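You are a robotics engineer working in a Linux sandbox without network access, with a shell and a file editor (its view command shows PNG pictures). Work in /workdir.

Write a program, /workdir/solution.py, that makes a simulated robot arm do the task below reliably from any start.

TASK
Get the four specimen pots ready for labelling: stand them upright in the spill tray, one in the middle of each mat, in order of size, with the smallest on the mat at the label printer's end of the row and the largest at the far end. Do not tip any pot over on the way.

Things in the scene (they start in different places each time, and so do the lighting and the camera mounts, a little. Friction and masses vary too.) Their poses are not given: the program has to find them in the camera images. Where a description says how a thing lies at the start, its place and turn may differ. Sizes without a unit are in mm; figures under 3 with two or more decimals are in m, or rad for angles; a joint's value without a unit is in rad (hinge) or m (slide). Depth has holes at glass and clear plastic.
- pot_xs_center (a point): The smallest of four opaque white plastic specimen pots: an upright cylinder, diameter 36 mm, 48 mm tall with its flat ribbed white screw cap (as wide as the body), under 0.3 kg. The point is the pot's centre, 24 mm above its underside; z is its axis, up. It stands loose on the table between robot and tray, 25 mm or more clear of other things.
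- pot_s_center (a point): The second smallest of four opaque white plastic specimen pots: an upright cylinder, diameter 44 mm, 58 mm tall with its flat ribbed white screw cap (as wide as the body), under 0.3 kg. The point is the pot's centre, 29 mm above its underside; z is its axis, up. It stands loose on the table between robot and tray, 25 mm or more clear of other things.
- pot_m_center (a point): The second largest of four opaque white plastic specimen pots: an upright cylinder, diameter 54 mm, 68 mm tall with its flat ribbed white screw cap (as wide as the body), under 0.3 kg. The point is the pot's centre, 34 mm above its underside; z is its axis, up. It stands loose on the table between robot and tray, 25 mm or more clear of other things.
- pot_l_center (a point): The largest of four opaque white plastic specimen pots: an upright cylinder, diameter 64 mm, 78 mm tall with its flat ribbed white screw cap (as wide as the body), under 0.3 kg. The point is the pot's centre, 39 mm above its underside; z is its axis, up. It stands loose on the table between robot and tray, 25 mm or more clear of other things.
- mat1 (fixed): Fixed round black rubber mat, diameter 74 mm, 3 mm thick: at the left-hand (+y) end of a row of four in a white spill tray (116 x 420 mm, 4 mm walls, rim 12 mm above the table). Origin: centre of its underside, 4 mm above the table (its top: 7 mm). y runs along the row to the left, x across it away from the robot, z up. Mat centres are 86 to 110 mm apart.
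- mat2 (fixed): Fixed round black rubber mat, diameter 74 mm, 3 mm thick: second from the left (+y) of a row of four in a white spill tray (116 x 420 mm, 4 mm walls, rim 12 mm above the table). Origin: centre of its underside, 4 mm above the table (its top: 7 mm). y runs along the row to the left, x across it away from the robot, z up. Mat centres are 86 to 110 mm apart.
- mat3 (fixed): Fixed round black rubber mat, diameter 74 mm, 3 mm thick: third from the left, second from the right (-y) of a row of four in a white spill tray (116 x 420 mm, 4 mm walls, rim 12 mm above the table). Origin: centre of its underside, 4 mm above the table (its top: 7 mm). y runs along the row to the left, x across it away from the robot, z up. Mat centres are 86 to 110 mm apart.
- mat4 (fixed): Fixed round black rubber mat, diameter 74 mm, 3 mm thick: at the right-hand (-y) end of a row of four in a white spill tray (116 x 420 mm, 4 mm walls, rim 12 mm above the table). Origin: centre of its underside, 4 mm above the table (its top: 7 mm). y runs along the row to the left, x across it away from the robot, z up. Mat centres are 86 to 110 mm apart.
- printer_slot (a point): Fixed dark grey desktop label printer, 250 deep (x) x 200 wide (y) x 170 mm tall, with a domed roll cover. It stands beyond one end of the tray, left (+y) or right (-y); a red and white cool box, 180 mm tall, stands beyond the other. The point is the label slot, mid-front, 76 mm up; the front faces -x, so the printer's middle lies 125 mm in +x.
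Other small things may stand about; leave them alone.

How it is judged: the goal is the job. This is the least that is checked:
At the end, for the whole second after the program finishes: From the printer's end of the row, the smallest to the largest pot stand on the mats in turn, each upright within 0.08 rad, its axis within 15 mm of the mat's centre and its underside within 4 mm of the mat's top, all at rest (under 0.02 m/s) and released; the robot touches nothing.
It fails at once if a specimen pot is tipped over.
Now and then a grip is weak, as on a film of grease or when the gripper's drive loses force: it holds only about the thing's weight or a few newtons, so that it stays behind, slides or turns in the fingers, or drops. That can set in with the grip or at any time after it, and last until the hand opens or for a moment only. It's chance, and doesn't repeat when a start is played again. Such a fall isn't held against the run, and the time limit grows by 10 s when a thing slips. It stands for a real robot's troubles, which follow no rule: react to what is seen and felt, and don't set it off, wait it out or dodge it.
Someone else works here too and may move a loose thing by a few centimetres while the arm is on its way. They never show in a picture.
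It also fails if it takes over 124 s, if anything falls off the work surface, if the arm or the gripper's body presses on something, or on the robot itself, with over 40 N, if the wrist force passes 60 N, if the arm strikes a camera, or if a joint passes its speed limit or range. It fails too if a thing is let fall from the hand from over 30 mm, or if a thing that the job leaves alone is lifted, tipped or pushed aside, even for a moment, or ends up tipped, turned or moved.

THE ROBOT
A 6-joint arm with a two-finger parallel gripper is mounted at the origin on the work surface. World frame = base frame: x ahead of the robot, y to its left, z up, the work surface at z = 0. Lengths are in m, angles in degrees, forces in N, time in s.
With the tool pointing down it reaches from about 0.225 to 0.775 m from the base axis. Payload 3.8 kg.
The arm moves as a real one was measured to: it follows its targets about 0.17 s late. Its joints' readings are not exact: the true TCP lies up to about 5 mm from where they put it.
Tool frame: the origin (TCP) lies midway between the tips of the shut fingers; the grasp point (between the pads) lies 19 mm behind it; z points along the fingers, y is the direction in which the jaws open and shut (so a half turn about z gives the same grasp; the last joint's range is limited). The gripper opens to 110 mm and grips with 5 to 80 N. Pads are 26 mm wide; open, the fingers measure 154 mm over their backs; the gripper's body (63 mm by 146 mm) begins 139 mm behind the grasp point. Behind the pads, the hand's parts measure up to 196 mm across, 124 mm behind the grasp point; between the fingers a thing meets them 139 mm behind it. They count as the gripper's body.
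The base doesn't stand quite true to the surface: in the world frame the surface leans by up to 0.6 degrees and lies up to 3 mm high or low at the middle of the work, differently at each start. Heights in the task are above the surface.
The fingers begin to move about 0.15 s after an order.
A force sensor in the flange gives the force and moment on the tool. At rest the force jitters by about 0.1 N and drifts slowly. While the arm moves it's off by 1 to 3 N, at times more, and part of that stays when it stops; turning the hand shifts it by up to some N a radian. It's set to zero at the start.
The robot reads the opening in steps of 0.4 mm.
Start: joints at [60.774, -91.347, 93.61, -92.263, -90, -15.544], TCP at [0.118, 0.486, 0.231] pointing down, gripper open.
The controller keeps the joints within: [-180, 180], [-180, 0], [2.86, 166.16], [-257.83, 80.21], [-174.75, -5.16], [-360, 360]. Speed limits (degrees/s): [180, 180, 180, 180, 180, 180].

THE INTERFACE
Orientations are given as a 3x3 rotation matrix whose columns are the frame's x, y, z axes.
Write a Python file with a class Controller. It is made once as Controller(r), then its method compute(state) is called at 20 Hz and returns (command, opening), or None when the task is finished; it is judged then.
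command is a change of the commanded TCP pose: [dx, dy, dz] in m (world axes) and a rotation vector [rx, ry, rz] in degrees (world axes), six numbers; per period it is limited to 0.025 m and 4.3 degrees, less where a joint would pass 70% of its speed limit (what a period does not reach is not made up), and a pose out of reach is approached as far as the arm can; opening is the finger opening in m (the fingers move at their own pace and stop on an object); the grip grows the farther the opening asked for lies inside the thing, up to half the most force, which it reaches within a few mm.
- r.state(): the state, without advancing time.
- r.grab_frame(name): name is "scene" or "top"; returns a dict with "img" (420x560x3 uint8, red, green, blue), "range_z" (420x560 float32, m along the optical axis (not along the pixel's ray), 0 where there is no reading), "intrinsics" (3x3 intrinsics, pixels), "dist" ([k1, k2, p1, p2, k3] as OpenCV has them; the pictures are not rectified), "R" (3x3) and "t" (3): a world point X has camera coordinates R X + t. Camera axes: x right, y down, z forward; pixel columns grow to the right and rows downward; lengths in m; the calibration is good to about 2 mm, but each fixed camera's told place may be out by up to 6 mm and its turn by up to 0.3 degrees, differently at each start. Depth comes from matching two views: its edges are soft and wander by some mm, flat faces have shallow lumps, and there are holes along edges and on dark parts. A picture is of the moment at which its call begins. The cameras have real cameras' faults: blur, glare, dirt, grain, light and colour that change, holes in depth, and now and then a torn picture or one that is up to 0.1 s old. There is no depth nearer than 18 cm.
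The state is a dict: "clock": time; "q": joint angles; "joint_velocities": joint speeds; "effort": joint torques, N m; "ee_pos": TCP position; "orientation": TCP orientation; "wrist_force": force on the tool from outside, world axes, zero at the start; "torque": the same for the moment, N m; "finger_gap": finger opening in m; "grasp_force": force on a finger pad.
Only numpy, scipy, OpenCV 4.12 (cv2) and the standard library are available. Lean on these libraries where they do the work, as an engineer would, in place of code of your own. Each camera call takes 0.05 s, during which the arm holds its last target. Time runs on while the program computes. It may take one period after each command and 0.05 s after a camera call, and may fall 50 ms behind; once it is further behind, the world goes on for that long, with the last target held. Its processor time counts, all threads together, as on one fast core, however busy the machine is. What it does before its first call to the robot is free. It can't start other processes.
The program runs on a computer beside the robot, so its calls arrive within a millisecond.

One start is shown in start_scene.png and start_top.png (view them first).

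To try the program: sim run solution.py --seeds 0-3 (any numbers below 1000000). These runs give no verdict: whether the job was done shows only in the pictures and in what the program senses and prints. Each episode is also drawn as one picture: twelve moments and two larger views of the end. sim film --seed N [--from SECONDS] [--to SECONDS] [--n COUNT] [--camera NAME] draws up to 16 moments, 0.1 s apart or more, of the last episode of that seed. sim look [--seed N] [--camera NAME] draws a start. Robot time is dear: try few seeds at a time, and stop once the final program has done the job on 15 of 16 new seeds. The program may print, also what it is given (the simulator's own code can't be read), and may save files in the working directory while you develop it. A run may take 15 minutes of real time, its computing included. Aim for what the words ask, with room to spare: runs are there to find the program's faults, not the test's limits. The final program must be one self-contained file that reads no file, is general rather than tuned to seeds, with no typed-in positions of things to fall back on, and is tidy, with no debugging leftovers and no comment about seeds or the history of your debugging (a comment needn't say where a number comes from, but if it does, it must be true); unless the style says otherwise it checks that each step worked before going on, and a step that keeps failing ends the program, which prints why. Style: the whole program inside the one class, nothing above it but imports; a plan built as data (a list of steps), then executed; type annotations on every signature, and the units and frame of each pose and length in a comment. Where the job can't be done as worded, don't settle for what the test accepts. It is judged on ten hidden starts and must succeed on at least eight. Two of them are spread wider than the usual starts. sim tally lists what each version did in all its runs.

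```bash
cd /workdir; ls -la; sim --help; nproc; python3 --version
```

View /workdir/start_scene.png

View /workdir/start_top.png

```text
total 688
drwxr-xr-x  3 agent agent   4096 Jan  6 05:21 .
drwxr-xr-x 23 root  root    4096 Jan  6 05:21 ..
drwxr-xr-x  2 agent agent   4096 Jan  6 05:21 pics
-rw-r--r--  1 agent agent 248286 Jan  1  1970 start_scene.png
-rw-r--r--  1 agent agent 440236 Jan  1  1970 start_top.png
usage: sim [-h] {run,look,film,tally} ...

positional arguments:
  {run,look,film,tally}

options:
  -h, --help            show this help message and exit
4
Python 3.13.15
```

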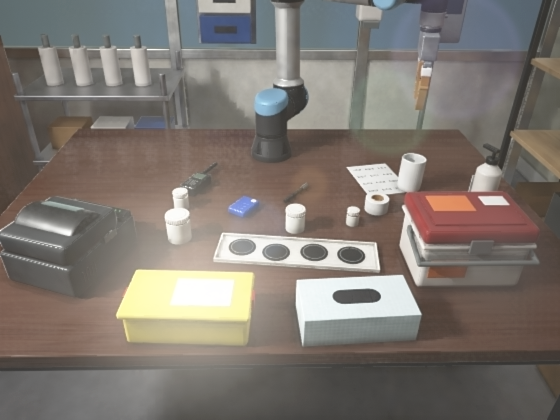

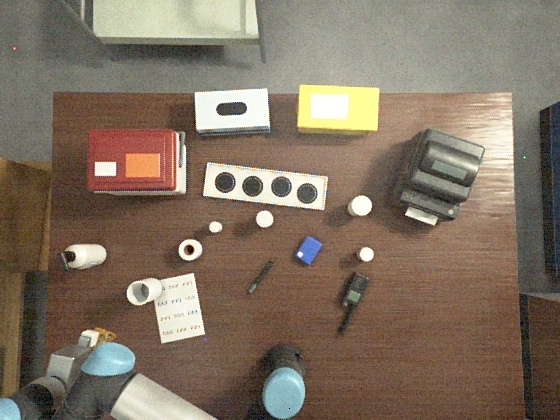

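```bash
cd /workdir; for c in run look film tally; do sim $c --help; done; ls pics; for s in 1 2 3 4 5 6; do sim look --seed $s --camera top; done; python3 -c "import cv2,scipy,matplotlib"
```

```text
usage: sim run [-h] [--seeds SEEDS] [--film] program

positional arguments:
  program

options:
  -h, --help     show this help message and exit
  --seeds SEEDS
  --film
usage: sim look [-h] [--seed SEED] [--camera CAMERA]

options:
  -h, --help       show this help message and exit
  --seed SEED
  --camera CAMERA
usage: sim film [-h] [--seed SEED] [--from START] [--to STOP] [--n N]
                [--camera CAMERA]

options:
  -h, --help       show this help message and exit
  --seed SEED
  --from START
  --to STOP
  --n N
  --camera CAMERA
usage: sim tally [-h] [program]

positional arguments:
  program

options:
  -h, --help  show this help message and exit
picture: /workdir/pics/look_1.png
picture: /workdir/pics/look_2.png
picture: /workdir/pics/look_3.png
picture: /workdir/pics/look_4.png
picture: /workdir/pics/look_5.png
picture: /workdir/pics/look_6.png
Traceback (most recent call last):
  File "<string>", line 1, in <module>
    import cv2,scipy,matplotlib
ModuleNotFoundError: No module named 'matplotlib'
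```

```bash
cd /workdir; python3 -c "
import cv2,numpy as np
im=[cv2.imread(f'pics/look_{s}.png') for s in range(1,7)]
print(im[0].shape)
cv2.imwrite('m.png',np.vstack([np.hstack(im[i:i+3]) for i in (0,3)]))"
```

View /workdir/m.png

```text
(420, 560, 3)
```

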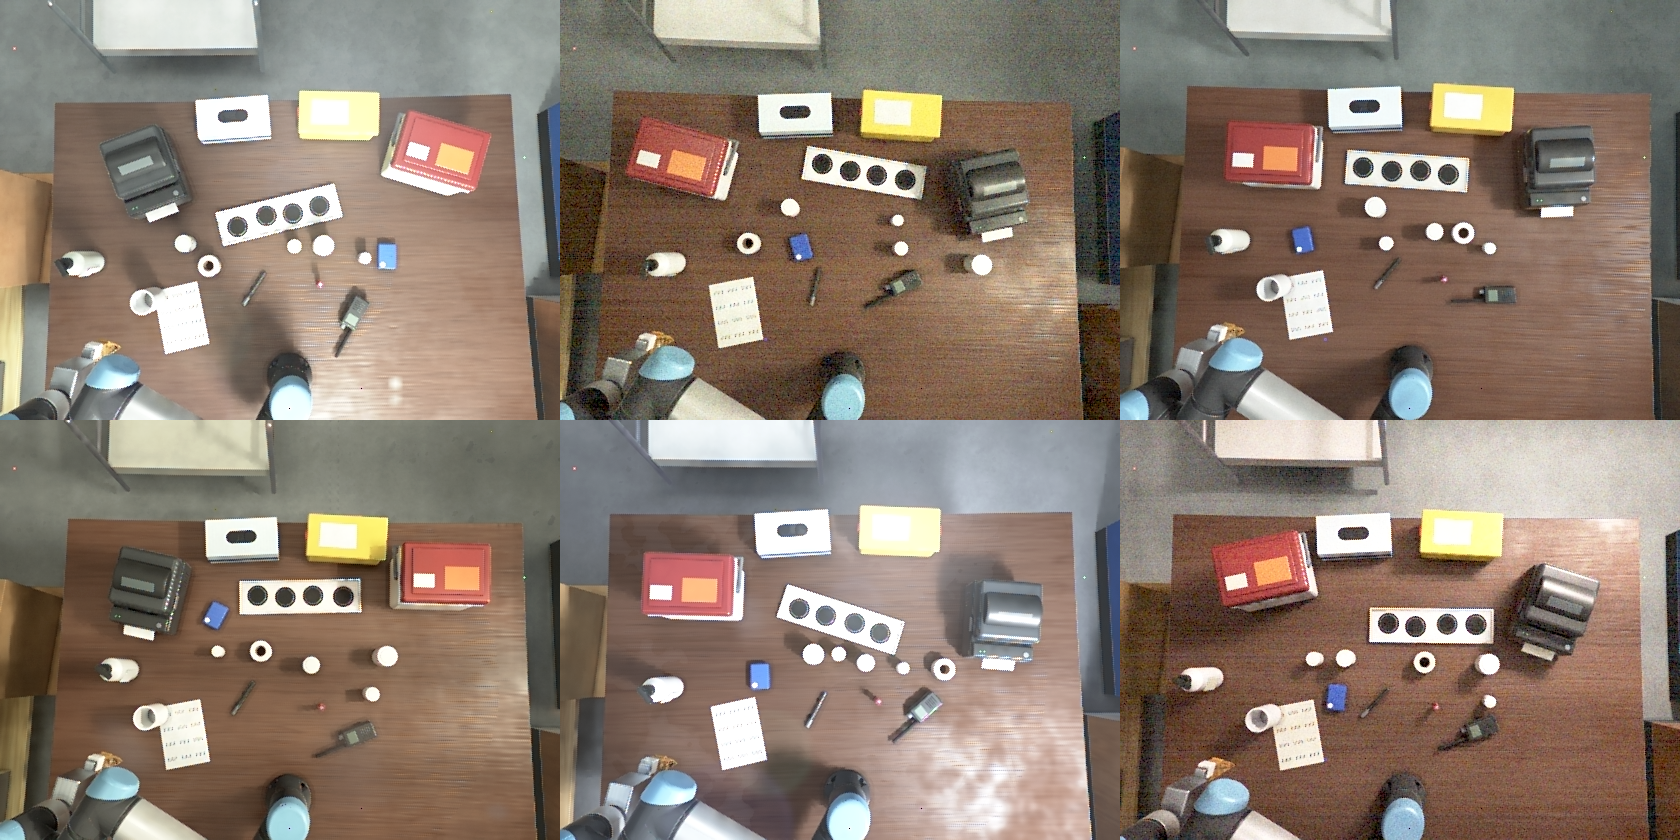

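```bash
cd /workdir; mkdir -p data; cat > probe.py <<'E'
import numpy as np, pickle, glob, time, os
class Controller:
    def __init__(s,r):
        s.r=r
    def compute(s,st):
        fr={'top':[], 'scene':[]}
        for i in range(6):
            for n in fr: fr[n].append(s.r.grab_frame(n))
        name='data/p_%d.pkl'%time.time_ns()
        pickle.dump((fr,st),open(name,'wb'))
        print(name, st)
        for n in fr: print({k:v for k,v in fr[n][0].items() if k not in('img','range_z')})
        return None
E
time sim run probe.py --seeds 0-7 | head -120; ls data
```

```text
seed 0: ran (1.9 s)
  peaks (forces smoothed over 0.04 s; joint_speed as a share of its limit): {'wrist_N': 0.03, 'joint_speed': 0.0}
  printed:
    data/p_1799212955588460555.pkl {'clock': 0.0, 'q': array([ 60.77179986, -91.34780719,  93.61259477, -92.26293538,
           -90.00021046, -15.54824109]), 'joint_velocities': array([ 0.03132467, -0.01150662, -0.06488609, -0.01459611, -0.05707375,
            0.00496051]), 'effort': array([ 5.13987238e-02, -2.33186796e+01, -2.45346435e+01, -2.85013077e+00,
            2.97940345e-03,  2.10533016e-02]), 'ee_pos': array([0.11826388, 0.48578889, 0.23108824]), 'orientation': array([[-2.36498302e-01, -9.71631902e-01, -1.25792866e-05],
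           [-9.71631902e-01,  2.36498302e-01, -3.00045938e-05],
           [ 3.21284005e-05,  5.12640071e-06, -9.99999999e-01]]), 'wrist_force': array([0., 0., 0.]), 'torque': array([-6.89360063e-05, -9.69951632e-04,  5.86733829e-04]), 'grasp_force': 0.0, 'finger_gap': 0.110687}
    {'intrinsics': array([[358.05  ,   0.    , 282.2125],
           [  0.    , 358.05  , 221.6625],
           [  0.    ,   0.    ,   1.    ]]), 'dist': array([0.0384, 0.    , 0.    , 0.    , 0.    ]), 'R': array([[-0.00735466, -0.99996718, -0.00339967],
           [-0.99765036,  0.00756911, -0.06809168],
           [ 0.06811518,  0.0028909 , -0.99767328]]), 't': array([0.01027983, 0.51253817, 1.18404077])}
    {'intrinsics': array([[468.57125,   0.     , 279.5    ],
           [  0.     , 468.57125, 209.5    ],
           [  0.     ,   0.     ,   1.     ]]), 'dist': array([0., 0., 0., 0., 0.]), 'R': array([[ 0.03079378,  0.99945402,  0.01197507],
           [ 0.53762841, -0.00646228, -0.84315712],
           [-0.84261939,  0.03240213, -0.53753388]]), 't': array([-0.03876537, -0.20363026,  1.75869279])}
seed 1: ran (1.9 s)
  peaks (forces smoothed over 0.04 s; joint_speed as a share of its limit): {'wrist_N': 0.02, 'joint_speed': 0.0}
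  printed:
    data/p_1799212955179145952.pkl {'clock': 0.0, 'q': array([ 60.77386251, -91.34574455,  93.60984457, -92.26499803,
           -89.99952291, -15.54342825]), 'joint_velocities': array([-0.00985052,  0.01220867, -0.03604719, -0.01646865,  0.07647312,
            0.05280428]), 'effort': array([ -0.18836626, -22.98858224, -24.54043999,  -2.86660775,
             0.04999945,   0.04888659]), 'ee_pos': array([0.11825837, 0.48582295, 0.2310981 ]), 'orientation': array([[-2.36544940e-01, -9.71620549e-01,  3.85775818e-07],
           [-9.71620549e-01,  2.36544940e-01,  1.77436199e-05],
           [-1.73313191e-05,  3.82233581e-06, -1.00000000e+00]]), 'wrist_force': array([0., 0., 0.]), 'torque': array([0.01124229, 0.00749443, 0.00423622]), 'grasp_force': 0.0, 'finger_gap': 0.110687}
    {'intrinsics': array([[358.05  ,   0.    , 282.2125],
           [  0.    , 358.05  , 221.6625],
           [  0.    ,   0.    ,   1.    ]]), 'dist': array([0.0384, 0.    , 0.    , 0.    , 0.    ]), 'R': array([[-2.01596552e-02, -9.99795558e-01, -1.55889175e-03],
           [-9.97348467e-01,  2.02193148e-02, -6.99086107e-02],
           [ 6.99258382e-02,  1.45424813e-04, -9.97552182e-01]]), 't': array([0.03145065, 0.50807722, 1.20258692])}
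    {'intrinsics': array([[468.57125,   0.     , 279.5    ],
           [  0.     , 468.57125, 209.5    ],
           [  0.     ,   0.     ,   1.     ]]), 'dist': array([0., 0., 0., 0., 0.]), 'R': array([[ 0.05610527,  0.99839669,  0.00750024],
           [ 0.5130169 , -0.02238298, -0.85808663],
           [-0.85654297,  0.05199093, -0.51345018]]), 't': array([-0.05906742, -0.20079826,  1.74531745])}
seed 2: ran (1.9 s)
  peaks (forces smoothed over 0.04 s; joint_speed as a share of its limit): {'wrist_N': 0.05, 'joint_speed': 0.0}
  printed:
    data/p_1799212955141698016.pkl {'clock': 0.0, 'q': array([ 60.77661271, -91.34574455,  93.61121967, -92.26293538,
           -90.00158556, -15.54205315]), 'joint_velocities': array([-0.01307822, -0.03159501,  0.03023312,  0.01863752,  0.04704839,
           -0.04647689]), 'effort': array([ 1.09800027e-01, -2.35257800e+01, -2.45286023e+01, -2.84527818e+00,
            1.02210679e-02, -3.77661479e-02]), 'ee_pos': array([0.1182356 , 0.48580443, 0.2310827 ]), 'orientation': array([[-2.36521621e-01, -9.71626226e-01,  2.50999142e-06],
           [-9.71626225e-01,  2.36521621e-01, -5.21955071e-05],
           [ 5.01208564e-05, -1.47841394e-05, -9.99999999e-01]]), 'wrist_force': array([0., 0., 0.]), 'torque': array([-0.00017258,  0.00163326,  0.00123163]), 'grasp_force': 0.0, 'finger_gap': 0.110687}
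    {'intrinsics': array([[358.05  ,   0.    , 282.2125],
           [  0.    , 358.05  , 221.6625],
           [  0.    ,   0.    ,   1.    ]]), 'dist': array([0.0384, 0.    , 0.    , 0.    , 0.    ]), 'R': array([[ 0.01456017, -0.99971637,  0.01884601],
           [-0.99704247, -0.0159385 , -0.07518159],
           [ 0.07546065, -0.01769562, -0.99699175]]), 't': array([-8.39372998e-04,  5.14674348e-01,  1.20424962e+00])}
    {'intrinsics': array([[468.57125,   0.     , 279.5    ],
           [  0.     , 468.57125, 209.5    ],
           [  0.     ,   0.     ,   1.     ]]), 'dist': array([0., 0., 0., 0., 0.]), 'R': array([[ 0.02793058,  0.99953068, -0.01258155],
           [ 0.53413573, -0.02556228, -0.84501219],
           [-0.84493722,  0.01688143, -0.53459902]]), 't': array([-0.02108934, -0.21938661,  1.76657269])}
seed 3: ran (1.9 s)
  peaks (forces smoothed over 0.04 s; joint_speed as a share of its limit): {'wrist_N': 0.03, 'joint_speed': 0.0}
  printed:
    data/p_1799212954801128892.pkl {'clock': 0.0, 'q': array([ 60.77455006, -91.34574455,  93.60984457, -92.26293538,
           -89.99677271, -15.5441158 ]), 'joint_velocities': array([-0.01327311,  0.05941442, -0.01577286,  0.04770496, -0.02345979,
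           -0.07276724]), 'effort': array([ 2.85720222e-01, -2.36209530e+01, -2.45386095e+01, -2.78560106e+00,
            5.90950148e-02, -7.50120856e-03]), 'ee_pos': array([0.11823225, 0.48582165, 0.2310945 ]), 'orientation': array([[-2.36521622e-01, -9.71626224e-01, -5.90811956e-05],
           [-9.71626226e-01,  2.36521622e-01,  9.76210690e-06],
           [ 4.48886114e-06,  5.97137885e-05, -9.99999998e-01]]), 'wrist_force': array([0., 0., 0.]), 'torque': array([-0.00885043,  0.00138622,  0.00674691]), 'grasp_force': 0.0, 'finger_gap': 0.110687}
    {'intrinsics': array([[358.05  ,   0.    , 282.2125],
           [  0.    , 358.05  , 221.6625],
           [  0.    ,   0.    ,   1.    ]]), 'dist': array([0.0384, 0.    , 0.    , 0.    , 0.    ]), 'R': array([[ 0.0235174 , -0.99965485, -0.01170923],
           [-0.99829948, -0.02285738, -0.05362547],
           [ 0.05333932,  0.01295045, -0.99849247]]), 't': array([0.02139749, 0.49124371, 1.21306768])}
    {'intrinsics': array([[468.57125,   0.     , 279.5    ],
           [  0.     , 468.57125, 209.5    ],
           [  0.     ,   0.     ,   1.     ]]), 'dist': array([0., 0., 0., 0., 0.]), 'R': array([[ 0.03311751,  0.9994455 , -0.00345204],
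           [ 0.54311844, -0.02089595, -0.83939604],
           [-0.83900274,  0.02592384, -0.54350931]]), 't': array([-0.02373951, -0.22724729,  1.763038  ])}
seed 4: ran (1.9 s)
  peaks (forces smoothed over 0.04 s; joint_speed as a share of its limit): {'wrist_N': 0.02, 'joint_speed': 0.0}
  printed:
    data/p_1799212961505397887.pkl {'clock': 0.0, 'q': array([ 60.77455006, -91.34574455,  93.61053212, -92.26156028,
           -89.99883536, -15.54480335]), 'joint_velocities': array([-0.02944716,  0.00898665, -0.05503439,  0.01106883, -0.05799872,
            0.0240317 ]), 'effort': array([ -0.14514335, -23.08082481, -24.57990909,  -2.85448075,
            -0.04288106,  -0.02874171]), 'ee_pos': array([0.11823688, 0.48580476, 0.2310862 ]), 'orientation': array([[-2.36509961e-01, -9.71629063e-01, -4.52407098e-05],
           [-9.71629063e-01,  2.36509963e-01, -3.92321882e-05],
           [ 4.88190128e-05,  3.46783851e-05, -9.99999998e-01]]), 'wrist_force': array([0., 0., 0.]), 'torque': array([ 0.00157   , -0.00293642,  0.013741  ]), 'grasp_force': 0.0, 'finger_gap': 0.110687}
    {'intrinsics': array([[358.05  ,   0.    , 282.2125],
           [  0.    , 358.05  , 221.6625],
           [  0.    ,   0.    ,   1.    ]]), 'dist': array([0.0384, 0.    , 0.    , 0.    , 0.    ]), 'R': array([[ 0.01196357, -0.99983924, -0.01335568],
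           [-0.9970398 , -0.01091343, -0.07610865],
           [ 0.07595066,  0.01422667, -0.99701008]]), 't': array([0.02094319, 0.51473328, 1.20568981])}
    {'intrinsics': array([[468.57125,   0.     , 279.5    ],
           [  0.     , 468.57125, 209.5    ],
           [  0.     ,   0.     ,   1.     ]]), 'dist': array([0., 0., 0., 0., 0.]), 'R': array([[ 0.03680442,  0.99926885, -0.0103536 ],
           [ 0.51172575, -0.0277447 , -0.85870076],
           [-0.85836018,  0.02630578, -0.51237273]]), 't': array([-0.05343508, -0.17701959,  1.77133505])}
seed 5: ran (1.9 s)
  peaks (forces smoothed over 0.04 s; joint_speed as a share of its limit): {'wrist_N': 0.03, 'joint_speed': 0.0}
  printed:
    data/p_1799212961776160241.pkl {'clock': 0.0, 'q': array([ 60.77455006, -91.34780719,  93.61053212, -92.26637313,
           -89.99883536, -15.546866  ]), 'joint_velocities': array([ 0.01119721,  0.06037374,  0.01578361, -0.10302588,  0.05005936,
           -0.00879199]), 'effort': array([ 5.41757576e-02, -2.36836070e+01, -2.45908512e+01, -2.79909923e+00,
           -5.73391442e-02,  2.44300472e-02]), 'ee_pos': array([0.11824968, 0.48582764, 0.23111194]), 'orientation': array([[-2.36474982e-01, -9.71637578e-01,  1.33489722e-05],
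           [-9.71637576e-01,  2.36474982e-01,  6.54924467e-05],
           [-6.67916202e-05,  2.51696219e-06, -9.99999998e-01]]), 'wrist_force': array([0., 0., 0.]), 'torque': array([-0.01322421, -0.0046511 , -0.00112821]), 'grasp_force': 0.0, 'finger_gap': 0.110687}
    {'intrinsics': array([[358.05  ,   0.    , 282.2125],
           [  0.    , 358.05  , 221.6625],
           [  0.    ,   0.    ,   1.    ]]), 'dist': array([0.0384, 0.    , 0.    , 0.    , 0.    ]), 'R': array([[-0.01620074, -0.99982777,  0.00905336],
           [-0.99787709,  0.01559658, -0.06323017],
           [ 0.06307808, -0.01005851, -0.99795791]]), 't': array([0.01739649, 0.49943935, 1.19595888])}
    {'intrinsics': array([[468.57125,   0.     , 279.5    ],
           [  0.     , 468.57125, 209.5    ],
           [  0.     ,   0.     ,   1.     ]]), 'dist': array([0., 0., 0., 0., 0.]), 'R': array([[ 0.02511104,  0.9993275 ,  0.02672064],
           [ 0.52871203,  0.00940893, -0.84874911],
           [-0.84842974,  0.0354405 , -0.5281202 ]]), 't': array([-0.0264238 , -0.20320389,  1.75714373])}
seed 6: ran (1.9 s)
  peaks (forces smoothed over 0.04 s; joint_speed as a share of its limit): {'wrist_N': 0.05, 'joint_speed': 0.0}
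  printed:
    data/p_1799212962226105683.pkl {'clock': 0.0, 'q': array([ 60.77179986, -91.34780719,  93.61053212, -92.26431048,
           -90.00227311, -15.54205315]), 'joint_velocities': array([-0.03596786,  0.04880775,  0.0135361 , -0.01967263, -0.0196674 ,
            0.01609587]), 'effort': array([-1.85943518e-01, -2.31905191e+01, -2.45628131e+01, -2.79891757e+00,
p_1799212954801128892.pkl
p_1799212955141698016.pkl
p_1799212955179145952.pkl
p_1799212955588460555.pkl
p_1799212961505397887.pkl
p_1799212961776160241.pkl
p_1799212962226105683.pkl
p_1799212963211036237.pkl

real	0m15.211s
user	0m0.033s
sys	0m0.004s
```

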